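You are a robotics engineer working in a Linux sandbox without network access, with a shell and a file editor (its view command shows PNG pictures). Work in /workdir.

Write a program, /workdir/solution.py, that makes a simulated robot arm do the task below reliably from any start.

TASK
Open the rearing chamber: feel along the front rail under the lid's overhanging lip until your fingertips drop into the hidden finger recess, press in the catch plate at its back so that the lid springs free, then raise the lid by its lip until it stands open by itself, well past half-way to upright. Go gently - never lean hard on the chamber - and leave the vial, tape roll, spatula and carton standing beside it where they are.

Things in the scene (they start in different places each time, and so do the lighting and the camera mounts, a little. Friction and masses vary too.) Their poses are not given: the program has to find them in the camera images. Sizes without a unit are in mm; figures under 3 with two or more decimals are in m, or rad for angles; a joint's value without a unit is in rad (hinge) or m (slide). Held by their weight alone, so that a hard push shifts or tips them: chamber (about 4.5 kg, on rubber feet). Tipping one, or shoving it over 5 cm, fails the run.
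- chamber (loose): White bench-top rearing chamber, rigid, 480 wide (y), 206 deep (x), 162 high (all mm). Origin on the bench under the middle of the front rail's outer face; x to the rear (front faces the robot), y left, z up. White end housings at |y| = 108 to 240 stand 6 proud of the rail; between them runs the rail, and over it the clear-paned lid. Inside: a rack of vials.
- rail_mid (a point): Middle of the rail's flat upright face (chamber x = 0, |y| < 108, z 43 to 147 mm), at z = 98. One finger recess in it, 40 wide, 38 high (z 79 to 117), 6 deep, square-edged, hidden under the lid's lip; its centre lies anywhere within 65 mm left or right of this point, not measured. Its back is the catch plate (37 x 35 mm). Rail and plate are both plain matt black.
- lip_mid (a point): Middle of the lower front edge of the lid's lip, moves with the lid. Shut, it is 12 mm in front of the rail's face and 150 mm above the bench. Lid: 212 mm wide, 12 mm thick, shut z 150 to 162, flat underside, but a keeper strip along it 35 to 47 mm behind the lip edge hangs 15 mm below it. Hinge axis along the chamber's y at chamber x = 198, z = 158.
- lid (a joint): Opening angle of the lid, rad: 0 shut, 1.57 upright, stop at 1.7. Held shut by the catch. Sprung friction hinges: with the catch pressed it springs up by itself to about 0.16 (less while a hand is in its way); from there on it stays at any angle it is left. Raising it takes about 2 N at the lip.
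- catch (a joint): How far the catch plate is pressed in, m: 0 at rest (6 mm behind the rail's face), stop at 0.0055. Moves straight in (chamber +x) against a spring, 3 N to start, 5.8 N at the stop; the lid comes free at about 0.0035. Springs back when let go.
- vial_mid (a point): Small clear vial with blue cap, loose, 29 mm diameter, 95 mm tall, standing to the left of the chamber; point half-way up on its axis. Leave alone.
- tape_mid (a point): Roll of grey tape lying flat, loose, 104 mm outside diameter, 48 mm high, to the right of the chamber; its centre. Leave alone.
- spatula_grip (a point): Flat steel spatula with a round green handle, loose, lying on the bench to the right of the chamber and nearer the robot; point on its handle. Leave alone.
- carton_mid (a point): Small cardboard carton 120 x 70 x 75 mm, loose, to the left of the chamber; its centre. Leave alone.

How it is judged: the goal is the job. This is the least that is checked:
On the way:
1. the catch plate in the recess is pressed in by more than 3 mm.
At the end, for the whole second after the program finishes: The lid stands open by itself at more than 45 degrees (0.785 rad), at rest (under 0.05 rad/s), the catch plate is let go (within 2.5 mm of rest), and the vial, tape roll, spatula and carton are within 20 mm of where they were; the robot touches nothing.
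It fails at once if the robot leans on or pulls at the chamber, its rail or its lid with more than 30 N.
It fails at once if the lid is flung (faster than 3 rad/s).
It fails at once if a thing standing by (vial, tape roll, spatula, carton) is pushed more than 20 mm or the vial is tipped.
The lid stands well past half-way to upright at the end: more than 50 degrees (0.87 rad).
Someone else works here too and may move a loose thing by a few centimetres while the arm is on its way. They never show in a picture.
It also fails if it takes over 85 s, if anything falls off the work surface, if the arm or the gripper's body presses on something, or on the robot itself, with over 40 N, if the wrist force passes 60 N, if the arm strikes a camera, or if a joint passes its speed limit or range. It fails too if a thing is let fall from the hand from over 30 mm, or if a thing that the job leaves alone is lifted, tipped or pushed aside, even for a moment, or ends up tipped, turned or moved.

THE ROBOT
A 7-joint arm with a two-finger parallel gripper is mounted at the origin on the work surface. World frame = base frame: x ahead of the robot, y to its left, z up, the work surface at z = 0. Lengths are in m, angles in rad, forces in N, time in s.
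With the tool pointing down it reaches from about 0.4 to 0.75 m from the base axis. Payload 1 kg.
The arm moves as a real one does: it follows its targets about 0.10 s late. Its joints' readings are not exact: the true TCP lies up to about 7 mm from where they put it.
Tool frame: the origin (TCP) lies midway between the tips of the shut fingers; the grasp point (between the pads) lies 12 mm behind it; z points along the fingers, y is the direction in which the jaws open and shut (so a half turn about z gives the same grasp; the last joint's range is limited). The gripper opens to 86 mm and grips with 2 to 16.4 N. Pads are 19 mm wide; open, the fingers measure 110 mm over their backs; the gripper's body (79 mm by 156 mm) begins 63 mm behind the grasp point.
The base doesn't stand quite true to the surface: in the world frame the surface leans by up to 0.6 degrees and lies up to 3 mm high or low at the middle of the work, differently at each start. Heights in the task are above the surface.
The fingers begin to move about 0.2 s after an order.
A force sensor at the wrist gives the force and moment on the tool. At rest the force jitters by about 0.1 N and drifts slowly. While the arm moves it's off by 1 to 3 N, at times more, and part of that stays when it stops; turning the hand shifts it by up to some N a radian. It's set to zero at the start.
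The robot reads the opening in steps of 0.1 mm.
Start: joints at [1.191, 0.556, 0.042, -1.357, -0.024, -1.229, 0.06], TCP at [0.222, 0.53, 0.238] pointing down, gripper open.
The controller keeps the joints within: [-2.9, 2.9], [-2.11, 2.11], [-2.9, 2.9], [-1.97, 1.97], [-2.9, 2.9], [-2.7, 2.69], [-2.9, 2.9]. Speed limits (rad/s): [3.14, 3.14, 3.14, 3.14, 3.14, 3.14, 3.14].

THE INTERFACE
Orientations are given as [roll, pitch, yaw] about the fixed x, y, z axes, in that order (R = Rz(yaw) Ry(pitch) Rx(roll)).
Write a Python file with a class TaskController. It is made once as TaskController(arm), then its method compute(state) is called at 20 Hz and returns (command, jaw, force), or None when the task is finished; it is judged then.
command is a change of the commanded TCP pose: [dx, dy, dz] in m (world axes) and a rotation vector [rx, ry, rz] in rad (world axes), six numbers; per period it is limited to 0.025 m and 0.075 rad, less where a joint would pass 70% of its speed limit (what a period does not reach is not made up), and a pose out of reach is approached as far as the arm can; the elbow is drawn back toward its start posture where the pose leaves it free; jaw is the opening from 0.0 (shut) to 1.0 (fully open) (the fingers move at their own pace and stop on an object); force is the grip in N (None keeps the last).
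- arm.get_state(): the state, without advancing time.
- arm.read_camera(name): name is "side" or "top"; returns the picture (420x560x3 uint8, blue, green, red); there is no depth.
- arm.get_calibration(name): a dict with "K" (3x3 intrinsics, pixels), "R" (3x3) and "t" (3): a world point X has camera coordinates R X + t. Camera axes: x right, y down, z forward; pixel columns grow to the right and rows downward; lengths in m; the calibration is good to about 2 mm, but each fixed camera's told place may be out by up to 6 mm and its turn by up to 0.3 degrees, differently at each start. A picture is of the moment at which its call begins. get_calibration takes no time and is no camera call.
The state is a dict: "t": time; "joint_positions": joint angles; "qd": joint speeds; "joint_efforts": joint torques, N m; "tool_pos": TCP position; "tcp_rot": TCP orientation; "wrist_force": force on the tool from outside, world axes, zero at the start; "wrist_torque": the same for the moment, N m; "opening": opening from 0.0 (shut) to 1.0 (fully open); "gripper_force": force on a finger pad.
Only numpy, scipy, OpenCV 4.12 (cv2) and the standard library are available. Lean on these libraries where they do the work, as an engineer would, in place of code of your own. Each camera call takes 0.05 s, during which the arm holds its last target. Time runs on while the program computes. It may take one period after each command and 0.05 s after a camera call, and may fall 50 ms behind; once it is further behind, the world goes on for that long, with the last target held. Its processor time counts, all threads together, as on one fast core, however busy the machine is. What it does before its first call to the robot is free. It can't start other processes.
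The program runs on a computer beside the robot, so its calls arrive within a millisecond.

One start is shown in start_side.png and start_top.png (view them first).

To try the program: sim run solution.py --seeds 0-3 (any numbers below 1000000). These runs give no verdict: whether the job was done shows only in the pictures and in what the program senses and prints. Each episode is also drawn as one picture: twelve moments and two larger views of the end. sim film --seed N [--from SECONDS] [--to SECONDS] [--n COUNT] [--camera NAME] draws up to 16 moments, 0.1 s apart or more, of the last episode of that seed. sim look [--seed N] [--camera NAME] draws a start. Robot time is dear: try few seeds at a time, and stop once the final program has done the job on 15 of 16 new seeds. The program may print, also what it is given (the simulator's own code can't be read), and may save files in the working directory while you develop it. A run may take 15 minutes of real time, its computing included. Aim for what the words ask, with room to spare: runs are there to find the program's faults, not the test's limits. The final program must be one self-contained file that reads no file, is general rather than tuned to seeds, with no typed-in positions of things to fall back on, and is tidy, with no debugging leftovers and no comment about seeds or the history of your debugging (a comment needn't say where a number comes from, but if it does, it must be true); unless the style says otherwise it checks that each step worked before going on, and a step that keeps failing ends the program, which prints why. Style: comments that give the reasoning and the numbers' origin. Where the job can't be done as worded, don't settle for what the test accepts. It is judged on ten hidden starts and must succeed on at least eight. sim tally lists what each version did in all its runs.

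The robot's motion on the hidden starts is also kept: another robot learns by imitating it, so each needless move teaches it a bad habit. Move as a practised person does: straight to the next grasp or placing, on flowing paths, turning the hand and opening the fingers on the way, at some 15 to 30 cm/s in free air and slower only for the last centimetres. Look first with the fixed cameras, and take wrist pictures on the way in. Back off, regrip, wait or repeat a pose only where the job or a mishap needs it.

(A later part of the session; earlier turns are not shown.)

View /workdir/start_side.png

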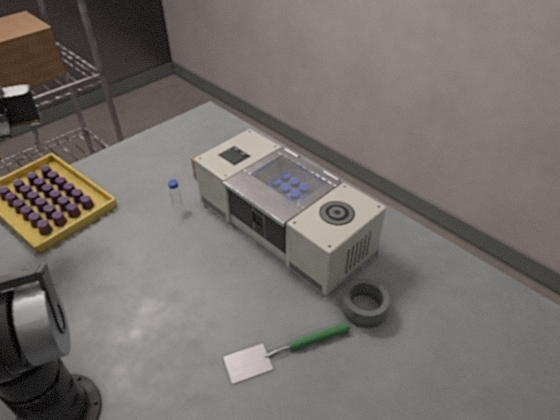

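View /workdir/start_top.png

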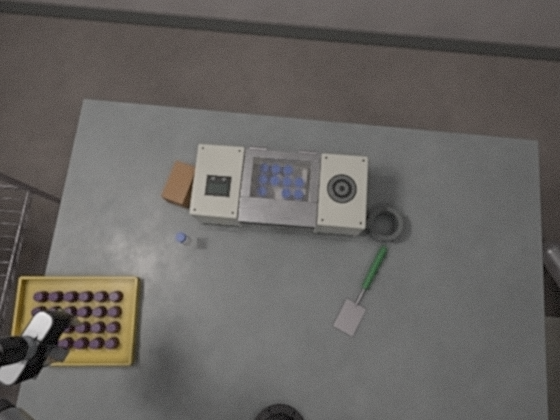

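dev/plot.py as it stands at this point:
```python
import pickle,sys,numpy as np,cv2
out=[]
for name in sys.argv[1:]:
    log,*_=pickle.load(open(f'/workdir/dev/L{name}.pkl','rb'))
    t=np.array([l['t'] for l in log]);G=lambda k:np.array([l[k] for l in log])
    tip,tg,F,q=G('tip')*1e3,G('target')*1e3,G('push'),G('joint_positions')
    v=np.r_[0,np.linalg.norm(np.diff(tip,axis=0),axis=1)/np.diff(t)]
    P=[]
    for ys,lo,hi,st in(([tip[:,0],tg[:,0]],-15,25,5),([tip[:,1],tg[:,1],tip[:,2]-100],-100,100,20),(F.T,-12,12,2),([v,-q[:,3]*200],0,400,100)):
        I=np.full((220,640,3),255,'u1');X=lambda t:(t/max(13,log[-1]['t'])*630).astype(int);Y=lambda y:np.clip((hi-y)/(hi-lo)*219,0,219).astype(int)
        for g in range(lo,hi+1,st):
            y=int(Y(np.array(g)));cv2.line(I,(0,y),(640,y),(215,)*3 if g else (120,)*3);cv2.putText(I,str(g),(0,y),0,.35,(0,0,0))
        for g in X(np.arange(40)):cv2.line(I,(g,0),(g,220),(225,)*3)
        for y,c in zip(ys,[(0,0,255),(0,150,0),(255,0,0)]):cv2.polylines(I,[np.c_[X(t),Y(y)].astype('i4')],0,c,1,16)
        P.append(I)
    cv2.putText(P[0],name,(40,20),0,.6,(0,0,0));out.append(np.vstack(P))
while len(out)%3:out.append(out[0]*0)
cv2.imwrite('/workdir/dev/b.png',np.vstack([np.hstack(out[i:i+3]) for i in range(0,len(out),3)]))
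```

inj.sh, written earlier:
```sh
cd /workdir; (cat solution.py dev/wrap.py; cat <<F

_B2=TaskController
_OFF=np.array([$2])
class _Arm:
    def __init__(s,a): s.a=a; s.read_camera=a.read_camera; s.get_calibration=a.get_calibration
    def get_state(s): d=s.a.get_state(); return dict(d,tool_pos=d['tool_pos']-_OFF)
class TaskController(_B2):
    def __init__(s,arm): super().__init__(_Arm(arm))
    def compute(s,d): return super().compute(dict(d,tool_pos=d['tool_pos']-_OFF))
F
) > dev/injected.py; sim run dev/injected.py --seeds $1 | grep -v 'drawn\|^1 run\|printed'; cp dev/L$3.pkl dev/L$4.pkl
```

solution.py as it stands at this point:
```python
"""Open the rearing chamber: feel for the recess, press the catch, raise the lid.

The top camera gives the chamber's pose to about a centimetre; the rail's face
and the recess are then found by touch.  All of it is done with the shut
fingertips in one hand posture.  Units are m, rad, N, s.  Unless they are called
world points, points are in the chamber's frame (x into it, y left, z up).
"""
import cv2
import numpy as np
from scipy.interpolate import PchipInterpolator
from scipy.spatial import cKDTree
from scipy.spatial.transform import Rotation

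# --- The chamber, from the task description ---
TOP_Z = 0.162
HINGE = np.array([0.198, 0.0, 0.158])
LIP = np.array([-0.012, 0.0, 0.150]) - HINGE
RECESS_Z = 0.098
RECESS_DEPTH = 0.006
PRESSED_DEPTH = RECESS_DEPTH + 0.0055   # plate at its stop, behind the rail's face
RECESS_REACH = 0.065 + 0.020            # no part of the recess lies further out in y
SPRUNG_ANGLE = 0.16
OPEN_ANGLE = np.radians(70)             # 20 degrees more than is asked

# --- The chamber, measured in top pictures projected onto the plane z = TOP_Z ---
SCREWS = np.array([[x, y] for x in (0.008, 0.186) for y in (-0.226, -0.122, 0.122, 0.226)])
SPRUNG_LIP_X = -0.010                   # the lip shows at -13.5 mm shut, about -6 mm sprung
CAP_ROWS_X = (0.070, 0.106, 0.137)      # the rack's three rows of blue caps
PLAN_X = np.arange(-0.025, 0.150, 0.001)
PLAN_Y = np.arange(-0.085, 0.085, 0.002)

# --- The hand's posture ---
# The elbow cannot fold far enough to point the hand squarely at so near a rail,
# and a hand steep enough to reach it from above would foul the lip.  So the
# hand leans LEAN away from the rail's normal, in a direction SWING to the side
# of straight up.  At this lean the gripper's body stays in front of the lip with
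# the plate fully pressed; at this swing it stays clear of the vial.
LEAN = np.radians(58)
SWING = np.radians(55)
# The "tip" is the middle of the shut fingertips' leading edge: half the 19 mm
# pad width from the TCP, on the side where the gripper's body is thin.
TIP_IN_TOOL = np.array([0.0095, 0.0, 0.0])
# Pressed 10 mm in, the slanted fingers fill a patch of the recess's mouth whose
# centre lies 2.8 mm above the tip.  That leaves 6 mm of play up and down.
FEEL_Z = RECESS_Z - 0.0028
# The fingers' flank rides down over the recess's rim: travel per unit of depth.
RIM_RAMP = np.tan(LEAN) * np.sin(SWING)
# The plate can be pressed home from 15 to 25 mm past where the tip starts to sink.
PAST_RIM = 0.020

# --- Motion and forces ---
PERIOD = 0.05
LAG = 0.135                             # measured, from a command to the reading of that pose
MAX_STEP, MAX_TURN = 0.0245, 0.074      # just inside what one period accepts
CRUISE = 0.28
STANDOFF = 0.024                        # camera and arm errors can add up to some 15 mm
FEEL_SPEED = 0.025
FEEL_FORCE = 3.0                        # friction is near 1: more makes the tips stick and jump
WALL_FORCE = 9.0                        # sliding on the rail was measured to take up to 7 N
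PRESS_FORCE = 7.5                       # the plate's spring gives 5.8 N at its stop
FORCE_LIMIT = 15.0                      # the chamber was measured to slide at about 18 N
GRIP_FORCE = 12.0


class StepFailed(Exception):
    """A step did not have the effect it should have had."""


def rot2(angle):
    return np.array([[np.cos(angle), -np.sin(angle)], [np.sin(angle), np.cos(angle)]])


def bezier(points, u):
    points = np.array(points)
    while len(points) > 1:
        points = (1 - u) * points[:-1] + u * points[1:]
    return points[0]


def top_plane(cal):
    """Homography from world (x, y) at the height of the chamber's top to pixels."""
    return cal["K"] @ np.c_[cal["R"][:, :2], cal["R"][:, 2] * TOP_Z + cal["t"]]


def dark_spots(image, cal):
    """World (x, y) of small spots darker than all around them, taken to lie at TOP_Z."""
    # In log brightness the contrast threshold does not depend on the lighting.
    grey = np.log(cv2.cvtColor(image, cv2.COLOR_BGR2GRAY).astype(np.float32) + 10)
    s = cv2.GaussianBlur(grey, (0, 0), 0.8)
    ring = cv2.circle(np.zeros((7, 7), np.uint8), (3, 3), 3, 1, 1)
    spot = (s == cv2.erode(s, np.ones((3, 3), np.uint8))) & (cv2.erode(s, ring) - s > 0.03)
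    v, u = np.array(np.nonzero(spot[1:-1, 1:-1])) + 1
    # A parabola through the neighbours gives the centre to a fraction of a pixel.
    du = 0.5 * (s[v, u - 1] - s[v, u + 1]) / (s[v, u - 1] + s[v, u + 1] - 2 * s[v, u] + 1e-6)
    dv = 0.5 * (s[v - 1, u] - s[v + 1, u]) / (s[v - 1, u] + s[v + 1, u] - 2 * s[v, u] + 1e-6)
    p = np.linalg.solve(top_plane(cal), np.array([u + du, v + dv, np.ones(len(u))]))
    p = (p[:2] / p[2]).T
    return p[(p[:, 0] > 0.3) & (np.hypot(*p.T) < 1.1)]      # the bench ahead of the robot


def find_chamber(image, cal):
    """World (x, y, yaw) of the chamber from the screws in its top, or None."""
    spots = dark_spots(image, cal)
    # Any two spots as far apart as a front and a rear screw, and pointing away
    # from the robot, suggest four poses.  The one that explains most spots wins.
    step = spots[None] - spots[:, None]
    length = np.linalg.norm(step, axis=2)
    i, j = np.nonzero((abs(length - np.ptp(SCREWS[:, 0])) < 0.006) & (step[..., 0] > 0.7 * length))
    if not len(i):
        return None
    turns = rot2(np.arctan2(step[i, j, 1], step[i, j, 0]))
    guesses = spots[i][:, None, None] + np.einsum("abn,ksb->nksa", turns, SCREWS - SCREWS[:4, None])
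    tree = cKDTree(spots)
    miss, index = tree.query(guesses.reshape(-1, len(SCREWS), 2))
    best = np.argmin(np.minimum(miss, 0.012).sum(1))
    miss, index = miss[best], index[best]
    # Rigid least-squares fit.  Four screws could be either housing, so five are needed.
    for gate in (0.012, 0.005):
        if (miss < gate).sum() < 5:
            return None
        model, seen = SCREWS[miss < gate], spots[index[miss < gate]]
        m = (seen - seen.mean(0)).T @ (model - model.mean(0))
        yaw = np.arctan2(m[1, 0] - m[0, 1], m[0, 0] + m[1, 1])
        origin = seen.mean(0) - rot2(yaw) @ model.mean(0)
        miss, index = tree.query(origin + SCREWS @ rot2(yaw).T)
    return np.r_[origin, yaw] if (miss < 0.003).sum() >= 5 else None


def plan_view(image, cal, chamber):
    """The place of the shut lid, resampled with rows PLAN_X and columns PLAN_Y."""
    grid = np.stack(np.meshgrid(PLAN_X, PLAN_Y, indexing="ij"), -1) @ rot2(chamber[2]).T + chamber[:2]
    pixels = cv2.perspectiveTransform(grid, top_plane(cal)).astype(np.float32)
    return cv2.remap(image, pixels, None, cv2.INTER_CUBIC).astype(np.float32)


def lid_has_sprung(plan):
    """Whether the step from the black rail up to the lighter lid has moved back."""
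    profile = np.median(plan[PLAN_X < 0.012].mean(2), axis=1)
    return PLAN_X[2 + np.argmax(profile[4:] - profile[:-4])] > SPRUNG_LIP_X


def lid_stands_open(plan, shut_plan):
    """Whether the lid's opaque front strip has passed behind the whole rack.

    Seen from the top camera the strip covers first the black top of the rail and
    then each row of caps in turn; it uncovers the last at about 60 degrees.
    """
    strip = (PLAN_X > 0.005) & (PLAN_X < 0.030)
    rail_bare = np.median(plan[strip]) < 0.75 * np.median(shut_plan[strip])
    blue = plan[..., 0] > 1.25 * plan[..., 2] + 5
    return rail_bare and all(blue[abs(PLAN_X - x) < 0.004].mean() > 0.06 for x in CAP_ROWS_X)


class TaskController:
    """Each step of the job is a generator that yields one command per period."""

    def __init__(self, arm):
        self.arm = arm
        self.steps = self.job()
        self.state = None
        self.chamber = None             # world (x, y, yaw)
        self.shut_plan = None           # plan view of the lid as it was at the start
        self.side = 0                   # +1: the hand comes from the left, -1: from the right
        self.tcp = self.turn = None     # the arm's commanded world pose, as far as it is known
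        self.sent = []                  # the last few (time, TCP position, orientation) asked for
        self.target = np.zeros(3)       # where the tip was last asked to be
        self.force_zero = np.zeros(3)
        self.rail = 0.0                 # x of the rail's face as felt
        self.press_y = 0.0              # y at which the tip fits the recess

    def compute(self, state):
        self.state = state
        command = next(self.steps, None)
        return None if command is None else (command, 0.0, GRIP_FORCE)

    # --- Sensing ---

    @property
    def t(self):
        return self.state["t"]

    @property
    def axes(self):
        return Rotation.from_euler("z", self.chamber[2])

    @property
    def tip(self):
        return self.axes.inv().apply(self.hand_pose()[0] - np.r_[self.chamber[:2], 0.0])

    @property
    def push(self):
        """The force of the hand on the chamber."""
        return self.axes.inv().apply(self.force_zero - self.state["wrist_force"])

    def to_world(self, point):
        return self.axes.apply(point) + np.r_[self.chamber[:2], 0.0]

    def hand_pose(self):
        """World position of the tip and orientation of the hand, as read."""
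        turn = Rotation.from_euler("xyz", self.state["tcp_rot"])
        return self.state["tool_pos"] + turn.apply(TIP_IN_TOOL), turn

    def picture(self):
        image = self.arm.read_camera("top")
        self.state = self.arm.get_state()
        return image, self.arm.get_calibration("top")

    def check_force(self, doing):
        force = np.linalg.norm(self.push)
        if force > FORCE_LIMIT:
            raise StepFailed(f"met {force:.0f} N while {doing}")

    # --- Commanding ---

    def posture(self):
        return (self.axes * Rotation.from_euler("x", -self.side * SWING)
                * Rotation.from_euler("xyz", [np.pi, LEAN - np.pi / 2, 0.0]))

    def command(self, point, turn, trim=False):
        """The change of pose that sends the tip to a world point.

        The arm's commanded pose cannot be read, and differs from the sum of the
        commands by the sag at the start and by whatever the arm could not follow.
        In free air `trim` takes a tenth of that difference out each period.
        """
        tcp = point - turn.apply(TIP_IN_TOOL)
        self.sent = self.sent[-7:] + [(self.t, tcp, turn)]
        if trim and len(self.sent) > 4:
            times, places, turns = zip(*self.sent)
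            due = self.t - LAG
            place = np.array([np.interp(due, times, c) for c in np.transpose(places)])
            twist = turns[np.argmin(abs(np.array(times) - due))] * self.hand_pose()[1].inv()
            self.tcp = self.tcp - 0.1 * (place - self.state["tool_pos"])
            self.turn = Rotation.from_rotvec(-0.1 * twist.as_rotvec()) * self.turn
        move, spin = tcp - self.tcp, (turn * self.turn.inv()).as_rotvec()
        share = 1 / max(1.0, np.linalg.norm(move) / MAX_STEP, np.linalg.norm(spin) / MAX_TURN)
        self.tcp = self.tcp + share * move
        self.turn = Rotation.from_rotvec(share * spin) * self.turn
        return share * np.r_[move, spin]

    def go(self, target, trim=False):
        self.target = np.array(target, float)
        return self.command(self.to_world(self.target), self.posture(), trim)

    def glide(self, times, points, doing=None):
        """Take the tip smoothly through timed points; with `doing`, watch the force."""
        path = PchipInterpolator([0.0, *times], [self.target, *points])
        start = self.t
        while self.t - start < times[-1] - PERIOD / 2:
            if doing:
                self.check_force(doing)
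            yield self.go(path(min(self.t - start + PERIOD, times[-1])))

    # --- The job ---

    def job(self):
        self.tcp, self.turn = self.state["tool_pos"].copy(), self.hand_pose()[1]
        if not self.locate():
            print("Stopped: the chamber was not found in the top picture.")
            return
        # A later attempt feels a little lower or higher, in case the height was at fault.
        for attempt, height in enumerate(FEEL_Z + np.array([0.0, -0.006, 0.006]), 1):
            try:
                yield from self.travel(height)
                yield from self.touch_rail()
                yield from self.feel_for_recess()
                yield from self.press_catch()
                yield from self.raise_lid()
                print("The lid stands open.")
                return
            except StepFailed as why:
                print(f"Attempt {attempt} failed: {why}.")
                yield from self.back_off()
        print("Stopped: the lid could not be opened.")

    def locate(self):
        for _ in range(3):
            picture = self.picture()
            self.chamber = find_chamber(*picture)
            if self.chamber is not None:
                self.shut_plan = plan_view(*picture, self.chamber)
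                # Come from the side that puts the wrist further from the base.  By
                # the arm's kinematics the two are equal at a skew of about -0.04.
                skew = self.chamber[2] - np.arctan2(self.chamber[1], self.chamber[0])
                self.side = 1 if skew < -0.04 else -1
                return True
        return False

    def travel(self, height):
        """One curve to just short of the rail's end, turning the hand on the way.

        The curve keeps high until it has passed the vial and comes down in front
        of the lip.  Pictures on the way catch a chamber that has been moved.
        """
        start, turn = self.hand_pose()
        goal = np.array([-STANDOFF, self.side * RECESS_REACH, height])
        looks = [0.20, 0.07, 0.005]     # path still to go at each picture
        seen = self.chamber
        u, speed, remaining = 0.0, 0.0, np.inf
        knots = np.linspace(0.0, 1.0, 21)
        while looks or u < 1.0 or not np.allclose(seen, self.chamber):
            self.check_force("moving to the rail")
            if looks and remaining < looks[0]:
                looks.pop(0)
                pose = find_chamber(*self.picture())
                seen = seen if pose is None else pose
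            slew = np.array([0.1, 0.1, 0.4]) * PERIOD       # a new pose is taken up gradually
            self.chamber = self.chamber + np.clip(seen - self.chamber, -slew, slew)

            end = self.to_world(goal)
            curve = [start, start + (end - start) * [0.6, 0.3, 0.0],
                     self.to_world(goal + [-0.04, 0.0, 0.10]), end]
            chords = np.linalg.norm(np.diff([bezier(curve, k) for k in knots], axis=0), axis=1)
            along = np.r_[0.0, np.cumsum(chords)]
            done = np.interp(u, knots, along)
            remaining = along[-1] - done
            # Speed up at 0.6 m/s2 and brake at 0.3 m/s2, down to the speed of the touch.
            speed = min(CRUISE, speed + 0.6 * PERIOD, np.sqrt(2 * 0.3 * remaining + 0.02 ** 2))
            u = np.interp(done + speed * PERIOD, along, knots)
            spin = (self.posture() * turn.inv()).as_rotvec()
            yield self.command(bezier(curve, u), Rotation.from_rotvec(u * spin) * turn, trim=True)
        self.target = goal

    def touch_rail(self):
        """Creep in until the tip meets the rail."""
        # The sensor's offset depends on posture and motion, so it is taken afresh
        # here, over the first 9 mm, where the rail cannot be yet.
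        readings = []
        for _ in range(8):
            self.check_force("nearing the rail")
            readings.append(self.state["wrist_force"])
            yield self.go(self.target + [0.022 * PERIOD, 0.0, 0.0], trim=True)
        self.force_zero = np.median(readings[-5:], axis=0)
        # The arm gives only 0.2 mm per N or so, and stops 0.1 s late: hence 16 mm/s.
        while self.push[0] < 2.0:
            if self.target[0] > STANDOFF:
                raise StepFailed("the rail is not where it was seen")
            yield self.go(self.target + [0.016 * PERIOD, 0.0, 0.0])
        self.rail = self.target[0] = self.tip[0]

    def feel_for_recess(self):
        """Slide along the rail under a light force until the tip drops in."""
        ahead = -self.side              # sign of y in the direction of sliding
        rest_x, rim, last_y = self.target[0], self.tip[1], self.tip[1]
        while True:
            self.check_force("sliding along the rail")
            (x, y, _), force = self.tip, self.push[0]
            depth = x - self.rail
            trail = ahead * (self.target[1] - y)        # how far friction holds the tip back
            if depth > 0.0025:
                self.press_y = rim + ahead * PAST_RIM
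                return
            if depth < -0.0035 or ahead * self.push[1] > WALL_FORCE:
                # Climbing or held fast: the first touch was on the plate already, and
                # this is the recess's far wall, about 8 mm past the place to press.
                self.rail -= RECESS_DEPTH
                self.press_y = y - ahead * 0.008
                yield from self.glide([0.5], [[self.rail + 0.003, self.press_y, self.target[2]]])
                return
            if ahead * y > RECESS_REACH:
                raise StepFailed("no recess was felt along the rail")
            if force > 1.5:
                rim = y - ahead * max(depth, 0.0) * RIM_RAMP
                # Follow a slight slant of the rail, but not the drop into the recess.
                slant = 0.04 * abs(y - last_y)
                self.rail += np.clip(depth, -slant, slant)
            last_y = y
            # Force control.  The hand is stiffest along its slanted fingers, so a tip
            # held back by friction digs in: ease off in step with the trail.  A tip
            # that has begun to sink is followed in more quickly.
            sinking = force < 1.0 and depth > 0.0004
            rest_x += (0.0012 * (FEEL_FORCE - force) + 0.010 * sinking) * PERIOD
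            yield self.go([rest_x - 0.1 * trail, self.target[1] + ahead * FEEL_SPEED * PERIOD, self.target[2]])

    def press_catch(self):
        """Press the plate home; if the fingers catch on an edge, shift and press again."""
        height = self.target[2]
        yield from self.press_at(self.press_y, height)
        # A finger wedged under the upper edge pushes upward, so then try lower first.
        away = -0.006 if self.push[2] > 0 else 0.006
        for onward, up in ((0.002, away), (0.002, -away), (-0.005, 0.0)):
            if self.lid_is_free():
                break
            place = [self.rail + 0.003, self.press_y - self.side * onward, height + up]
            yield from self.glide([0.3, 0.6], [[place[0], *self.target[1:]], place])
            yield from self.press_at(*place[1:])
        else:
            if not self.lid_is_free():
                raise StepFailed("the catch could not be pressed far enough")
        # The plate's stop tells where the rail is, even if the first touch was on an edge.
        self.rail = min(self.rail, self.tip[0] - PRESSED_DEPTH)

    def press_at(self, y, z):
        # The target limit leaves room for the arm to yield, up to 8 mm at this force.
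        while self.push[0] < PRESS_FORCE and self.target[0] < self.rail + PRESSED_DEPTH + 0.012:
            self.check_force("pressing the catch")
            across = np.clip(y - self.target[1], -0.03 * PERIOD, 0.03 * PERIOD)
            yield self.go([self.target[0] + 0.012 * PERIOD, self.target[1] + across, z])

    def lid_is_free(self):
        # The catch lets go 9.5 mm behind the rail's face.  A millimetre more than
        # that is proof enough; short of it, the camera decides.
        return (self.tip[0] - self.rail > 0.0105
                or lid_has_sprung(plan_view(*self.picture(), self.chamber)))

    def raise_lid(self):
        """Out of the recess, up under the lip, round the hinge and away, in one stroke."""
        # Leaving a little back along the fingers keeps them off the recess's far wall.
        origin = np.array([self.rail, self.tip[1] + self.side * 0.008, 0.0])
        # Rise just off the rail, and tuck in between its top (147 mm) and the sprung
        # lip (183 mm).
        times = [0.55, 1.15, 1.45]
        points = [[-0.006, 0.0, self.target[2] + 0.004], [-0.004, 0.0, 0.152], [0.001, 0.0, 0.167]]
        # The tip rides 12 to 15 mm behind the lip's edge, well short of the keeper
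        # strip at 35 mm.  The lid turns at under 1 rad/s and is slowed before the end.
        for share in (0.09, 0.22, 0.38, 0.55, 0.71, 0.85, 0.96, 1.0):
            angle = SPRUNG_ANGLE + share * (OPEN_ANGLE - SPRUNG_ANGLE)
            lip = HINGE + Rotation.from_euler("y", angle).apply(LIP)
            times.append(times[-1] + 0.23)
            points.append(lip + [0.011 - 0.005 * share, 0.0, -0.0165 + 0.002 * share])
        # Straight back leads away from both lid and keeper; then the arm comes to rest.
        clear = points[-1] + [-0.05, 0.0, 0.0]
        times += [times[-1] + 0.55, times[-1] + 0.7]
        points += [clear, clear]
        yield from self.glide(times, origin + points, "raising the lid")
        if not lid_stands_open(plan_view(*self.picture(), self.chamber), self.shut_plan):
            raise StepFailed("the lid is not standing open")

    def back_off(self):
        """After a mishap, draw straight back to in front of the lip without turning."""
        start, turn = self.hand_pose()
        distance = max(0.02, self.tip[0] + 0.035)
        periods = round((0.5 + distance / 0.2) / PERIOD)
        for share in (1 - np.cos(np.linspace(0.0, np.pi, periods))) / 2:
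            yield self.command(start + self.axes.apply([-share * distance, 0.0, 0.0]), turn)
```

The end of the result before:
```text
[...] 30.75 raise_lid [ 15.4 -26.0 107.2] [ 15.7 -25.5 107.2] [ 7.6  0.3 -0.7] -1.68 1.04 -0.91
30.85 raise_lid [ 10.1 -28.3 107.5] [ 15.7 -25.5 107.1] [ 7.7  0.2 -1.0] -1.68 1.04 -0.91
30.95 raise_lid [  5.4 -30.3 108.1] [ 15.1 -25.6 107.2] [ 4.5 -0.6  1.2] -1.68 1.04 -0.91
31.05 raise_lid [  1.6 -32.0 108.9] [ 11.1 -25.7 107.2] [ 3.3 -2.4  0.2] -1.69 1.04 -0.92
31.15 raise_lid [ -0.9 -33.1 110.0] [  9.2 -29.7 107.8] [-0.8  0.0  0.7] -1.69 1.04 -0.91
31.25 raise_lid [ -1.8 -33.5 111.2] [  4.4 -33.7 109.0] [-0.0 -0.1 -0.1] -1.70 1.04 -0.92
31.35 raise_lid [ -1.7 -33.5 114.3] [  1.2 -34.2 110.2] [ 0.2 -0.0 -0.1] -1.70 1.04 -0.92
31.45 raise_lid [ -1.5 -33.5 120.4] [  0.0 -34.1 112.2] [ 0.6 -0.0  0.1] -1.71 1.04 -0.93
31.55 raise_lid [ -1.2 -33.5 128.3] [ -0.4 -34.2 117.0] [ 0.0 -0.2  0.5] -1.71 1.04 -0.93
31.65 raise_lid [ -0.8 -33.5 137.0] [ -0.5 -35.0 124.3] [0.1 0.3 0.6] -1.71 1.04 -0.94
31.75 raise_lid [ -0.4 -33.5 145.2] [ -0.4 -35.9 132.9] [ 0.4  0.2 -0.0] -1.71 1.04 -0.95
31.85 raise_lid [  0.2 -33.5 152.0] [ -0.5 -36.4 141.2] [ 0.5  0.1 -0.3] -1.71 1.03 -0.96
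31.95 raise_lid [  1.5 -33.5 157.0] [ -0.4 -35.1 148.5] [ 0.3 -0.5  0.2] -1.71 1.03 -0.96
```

```bash
cd /workdir; python3 - <<'E'
s=open('solution.py').read()
def rep(a,b):
    global s
    assert a in s,a
    s=s.replace(a,b)
rep("""# centre lies 2.8 mm above the tip.  That leaves 6 mm of play up and down.
FEEL_Z = RECESS_Z - 0.0028
""","""# centre lies 2.8 mm above the tip.  That leaves 6 mm of play up and down.  Measured
# against the recess's edges, the tip lies 0 to 5 mm lower than it reads: 3 mm are added.
FEEL_Z = RECESS_Z - 0.0028 + 0.003
""")
rep("was measured to take up to 7 N","was measured to take up to about 6 N")
rep("a little lower or higher","a little higher or lower")
rep("[0.0, -0.006, 0.006]","[0.0, 0.006, -0.006]")
rep("""        # A finger wedged under the upper edge pushes upward, so then try lower first.
        away = -0.006 if self.push[2] > 0 else 0.006
""","""        # Caught on the lower edge the fingers were measured to press down with 6 N,
        # under the upper edge with less than 4 N: that tells which way to try first.
        away = 0.006 if self.push[2] < -4.5 else -0.006
""")
rep("The tip rides 12 to 15 mm behind","The tip rides about 15 mm behind")
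rep("""            if self.lid_is_free():
                break
""","""            if free:
                break
""")
rep("""        yield from self.press_at(self.press_y, height)
""","""        free = yield from self.press_at(self.press_y, height)
""")
rep("""            yield from self.press_at(*place[1:])
        else:
            if not self.lid_is_free():
                raise StepFailed("the catch could not be pressed far enough")
""","""            free = yield from self.press_at(*place[1:])
        if not free:
            raise StepFailed("the catch could not be pressed far enough")
""")
rep("""    def press_at(self, y, z):
""","""    def press_at(self, y, z):
        \"\"\"Press in while closing in on y; returns whether the lid came free.\"\"\"
""")
rep("""across, z])

    def lid_is_free(self):
""","""across, z])
""")
rep("up to 8 mm at this force","some 7 mm at this force")
open('solution.py','w').write(s)
w=open('dev/inj.sh').read()
w=w.replace("    def compute(s,d)","    def locate(s):\n        r=super().locate(); s.chamber=s.chamber+[.028,-.02,.05]; return r\n    def compute(s,d)")
open('dev/inj.sh','w').write(w)
E
sh dev/inj.sh 0 -0.011,-0.036,0 5600 plate; python3 dev/plot.py plate
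```

View /workdir/dev/b.png

```text
seed 0: ran (12.7 s)
  peaks (forces smoothed over 0.04 s; joint_speed as a share of its limit): {'wrist_N': 11.66, 'joint_speed': 0.24}
    The lid stands open.
    log 5600 side 1 chamber [ 0.636 -0.062 -0.245] moved [-0.028  0.02  -0.05 ] q4 -1.72 rail -5.2 depth 11.4 y 75
```

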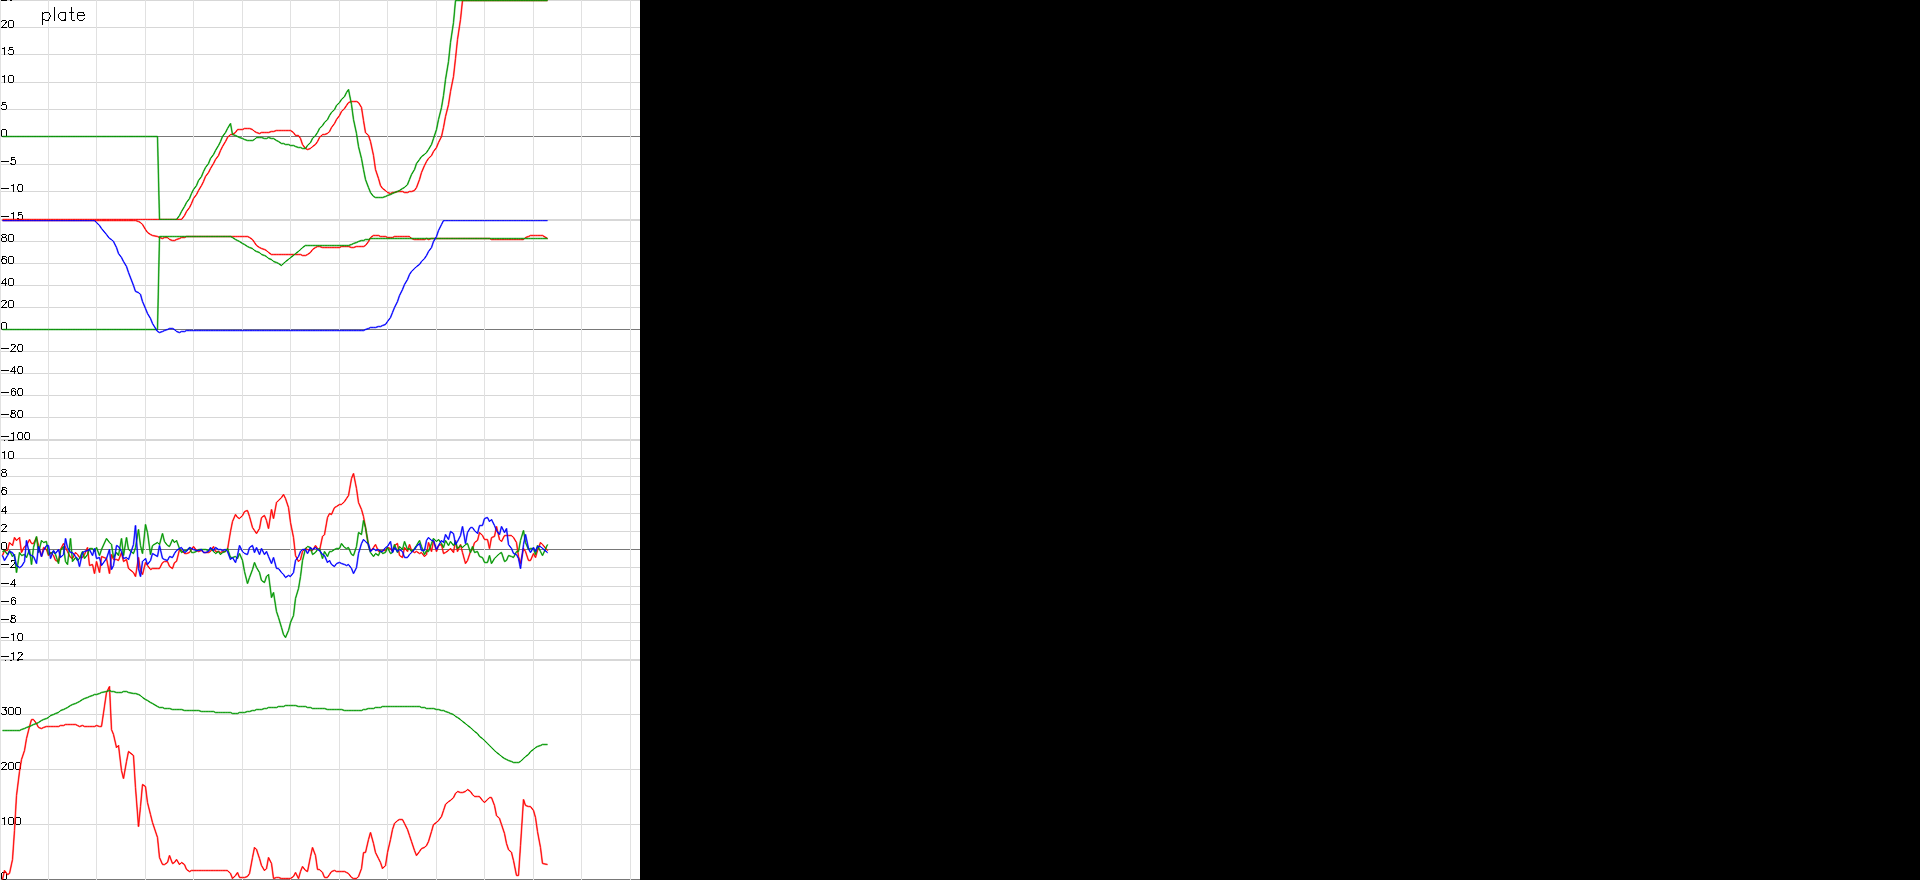

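```bash
cd /workdir; sim run solution.py --seeds 100-107 | grep -v 'printed'
```

```text
seed 100: ran (12.95 s)
  peaks (forces smoothed over 0.04 s; joint_speed as a share of its limit): {'wrist_N': 11.15, 'joint_speed': 0.22}
    The lid stands open.
seed 101: ran (15.9 s)
  peaks (forces smoothed over 0.04 s; joint_speed as a share of its limit): {'wrist_N': 9.74, 'joint_speed': 0.28}
    The lid stands open.
seed 102: ran (12.65 s)
  peaks (forces smoothed over 0.04 s; joint_speed as a share of its limit): {'wrist_N': 10.63, 'joint_speed': 0.24}
    The lid stands open.
seed 103: ran (16.4 s)
  peaks (forces smoothed over 0.04 s; joint_speed as a share of its limit): {'wrist_N': 9.6, 'joint_speed': 0.27}
    The lid stands open.
seed 104: ran (14.7 s)
  peaks (forces smoothed over 0.04 s; joint_speed as a share of its limit): {'wrist_N': 11.75, 'joint_speed': 0.23}
    The lid stands open.
seed 105: ran (12.6 s)
  peaks (forces smoothed over 0.04 s; joint_speed as a share of its limit): {'wrist_N': 9.94, 'joint_speed': 0.23}
    The lid stands open.
seed 106: ran (17.8 s)
  peaks (forces smoothed over 0.04 s; joint_speed as a share of its limit): {'wrist_N': 9.02, 'joint_speed': 0.27}
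    The lid stands open.
seed 107: ran (15.2 s)
  peaks (forces smoothed over 0.04 s; joint_speed as a share of its limit): {'wrist_N': 10.63, 'joint_speed': 0.26}
    The lid stands open.
seed 100 drawn, picture: /workdir/pics/film_36_100.png
seed 101 drawn, picture: /workdir/pics/film_36_101.png
seed 102 drawn, picture: /workdir/pics/film_36_102.png
seed 103 drawn, picture: /workdir/pics/film_36_103.png
seed 104 drawn, picture: /workdir/pics/film_36_104.png
seed 105 drawn, picture: /workdir/pics/film_36_105.png
seed 106 drawn, picture: /workdir/pics/film_36_106.png
seed 107 drawn, picture: /workdir/pics/film_36_107.png
8 run
```

```bash
cd /workdir; cat > dev/m.py <<'E'
import cv2,sys,numpy as np
T=[]
for f in sys.argv[1:]:
    I=cv2.imread(f);s=cv2.resize(I[:225,:300],(400,300))
    T.append(np.hstack([s[:, 100:400],cv2.resize(I[735:1035,120:520],(340,300)),cv2.resize(I[745:1075,760:1130],(340,300))]))
    cv2.putText(T[-1],f[-7:-4],(5,290),0,.7,(0,255,255),2)
cv2.imwrite('dev/a.png',np.vstack([np.hstack(T[i:i+2]) for i in range(0,len(T),2)]))
E
python3 dev/m.py pics/film_36_10?.png
```

View /workdir/dev/a.png

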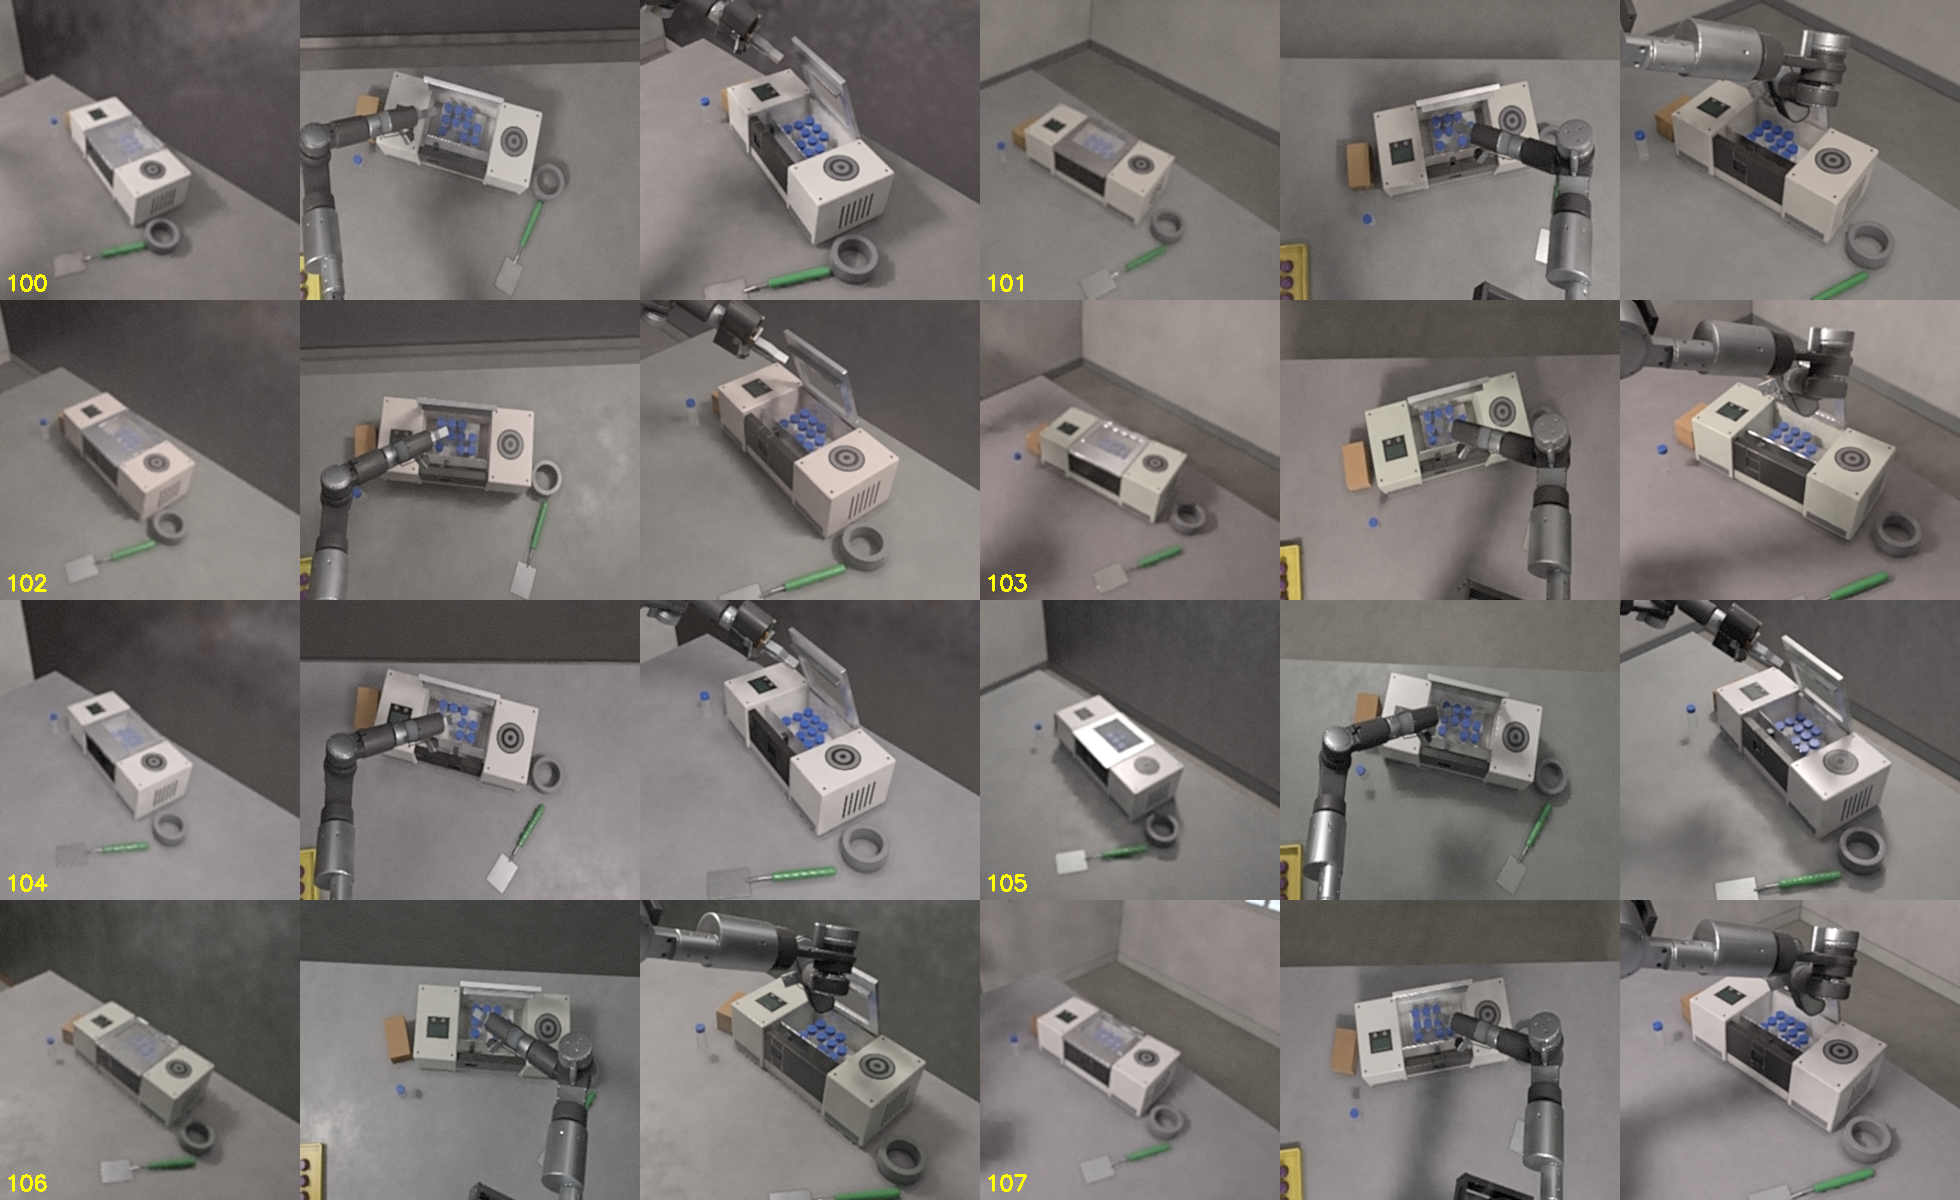

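```bash
cd /workdir; sim run solution.py --seeds 108-115 | grep -v 'printed\|drawn'; python3 dev/m.py $(ls pics/film_*_10[89].png pics/film_*_11[0-5].png); sim tally
```

View /workdir/dev/a.png

```text
seed 108: ran (14.95 s)
  peaks (forces smoothed over 0.04 s; joint_speed as a share of its limit): {'wrist_N': 11.29, 'joint_speed': 0.24}
    The lid stands open.
seed 109: ran (12.7 s)
  peaks (forces smoothed over 0.04 s; joint_speed as a share of its limit): {'wrist_N': 10.77, 'joint_speed': 0.25}
    The lid stands open.
seed 110: ran (14.3 s)
  peaks (forces smoothed over 0.04 s; joint_speed as a share of its limit): {'wrist_N': 9.78, 'joint_speed': 0.28}
    The lid stands open.
seed 111: ran (14.7 s)
  peaks (forces smoothed over 0.04 s; joint_speed as a share of its limit): {'wrist_N': 12.36, 'joint_speed': 0.23}
    The lid stands open.
seed 112: ran (16.05 s)
  peaks (forces smoothed over 0.04 s; joint_speed as a share of its limit): {'wrist_N': 10.4, 'joint_speed': 0.23}
    The lid stands open.
seed 113: ran (13.45 s)
  peaks (forces smoothed over 0.04 s; joint_speed as a share of its limit): {'wrist_N': 10.54, 'joint_speed': 0.23}
    The lid stands open.
seed 114: ran (16.35 s)
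  peaks (forces smoothed over 0.04 s; joint_speed as a share of its limit): {'wrist_N': 10.82, 'joint_speed': 0.27}
    The lid stands open.
seed 115: ran (16.65 s)
  peaks (forces smoothed over 0.04 s; joint_speed as a share of its limit): {'wrist_N': 11.34, 'joint_speed': 0.22}
    The lid stands open.
8 run
version 1, dev/grab.py: 10 runs, on seeds 0-9; peak wrist force 2 N, highest fall 0 mm, largest shift of a thing to be left alone 0 mm
version 2, dev/e1.py: 1 runs, on seeds 4; peak wrist force 26 N, highest fall 0 mm, largest shift of a thing to be left alone 0 mm
version 3, dev/e2.py: 1 runs, on seeds 7; peak wrist force 1 N, highest fall 0 mm, largest shift of a thing to be left alone 0 mm
version 4, dev/logged.py: 1 runs, on seeds 4; peak wrist force 12 N, highest fall 0 mm, largest shift of a thing to be left alone 0 mm
version 5, dev/logged.py: 3 runs, on seeds 1-3; peak wrist force 13 N, highest fall 0 mm, largest shift of a thing to be left alone 0 mm
version 6, dev/logged.py: 3 runs, on seeds 0-2; peak wrist force 11 N, highest fall 0 mm, largest shift of a thing to be left alone 0 mm
version 7, dev/injected.py: 1 runs, on seeds 0; peak wrist force 12 N, highest fall 0 mm, largest shift of a thing to be left alone 0 mm
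version 8, dev/injected.py: 1 runs, on seeds 1; peak wrist force 12 N, highest fall 0 mm, largest shift of a thing to be left alone 0 mm
version 9, dev/injected.py: 1 runs, on seeds 0; peak wrist force 16 N, highest fall 0 mm, largest shift of a thing to be left alone 0 mm
version 10, dev/zcal.py: 5 runs, on seeds 3-7; peak wrist force 13 N, highest fall 0 mm, largest shift of a thing to be left alone 0 mm
version 11, dev/injected.py: 1 runs, on seeds 0; peak wrist force 12 N, highest fall 0 mm, largest shift of a thing to be left alone 0 mm
version 12, solution.py as it stands: 16 runs, on seeds 100-115; peak wrist force 12 N, highest fall 0 mm, largest shift of a thing to be left alone 0 mm
```

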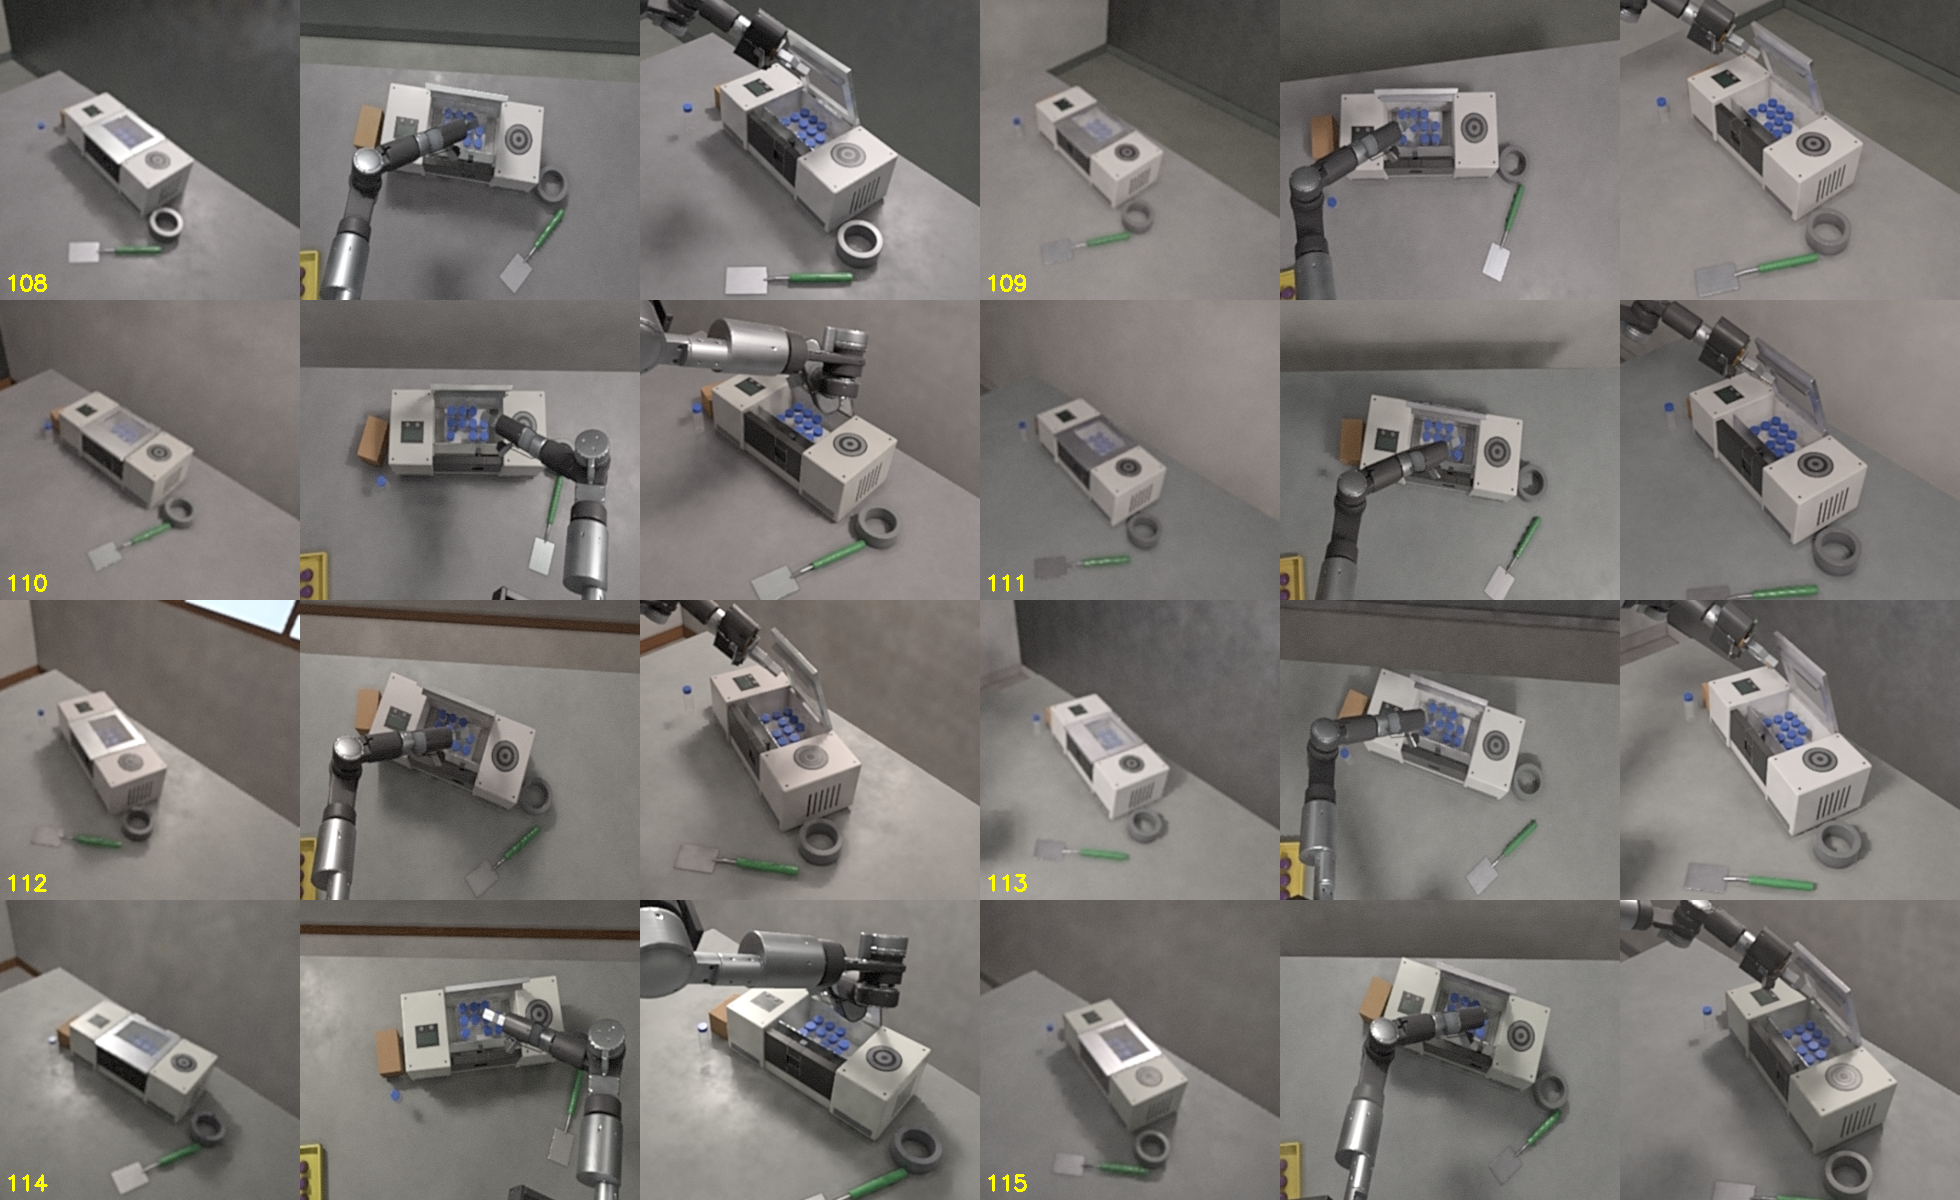

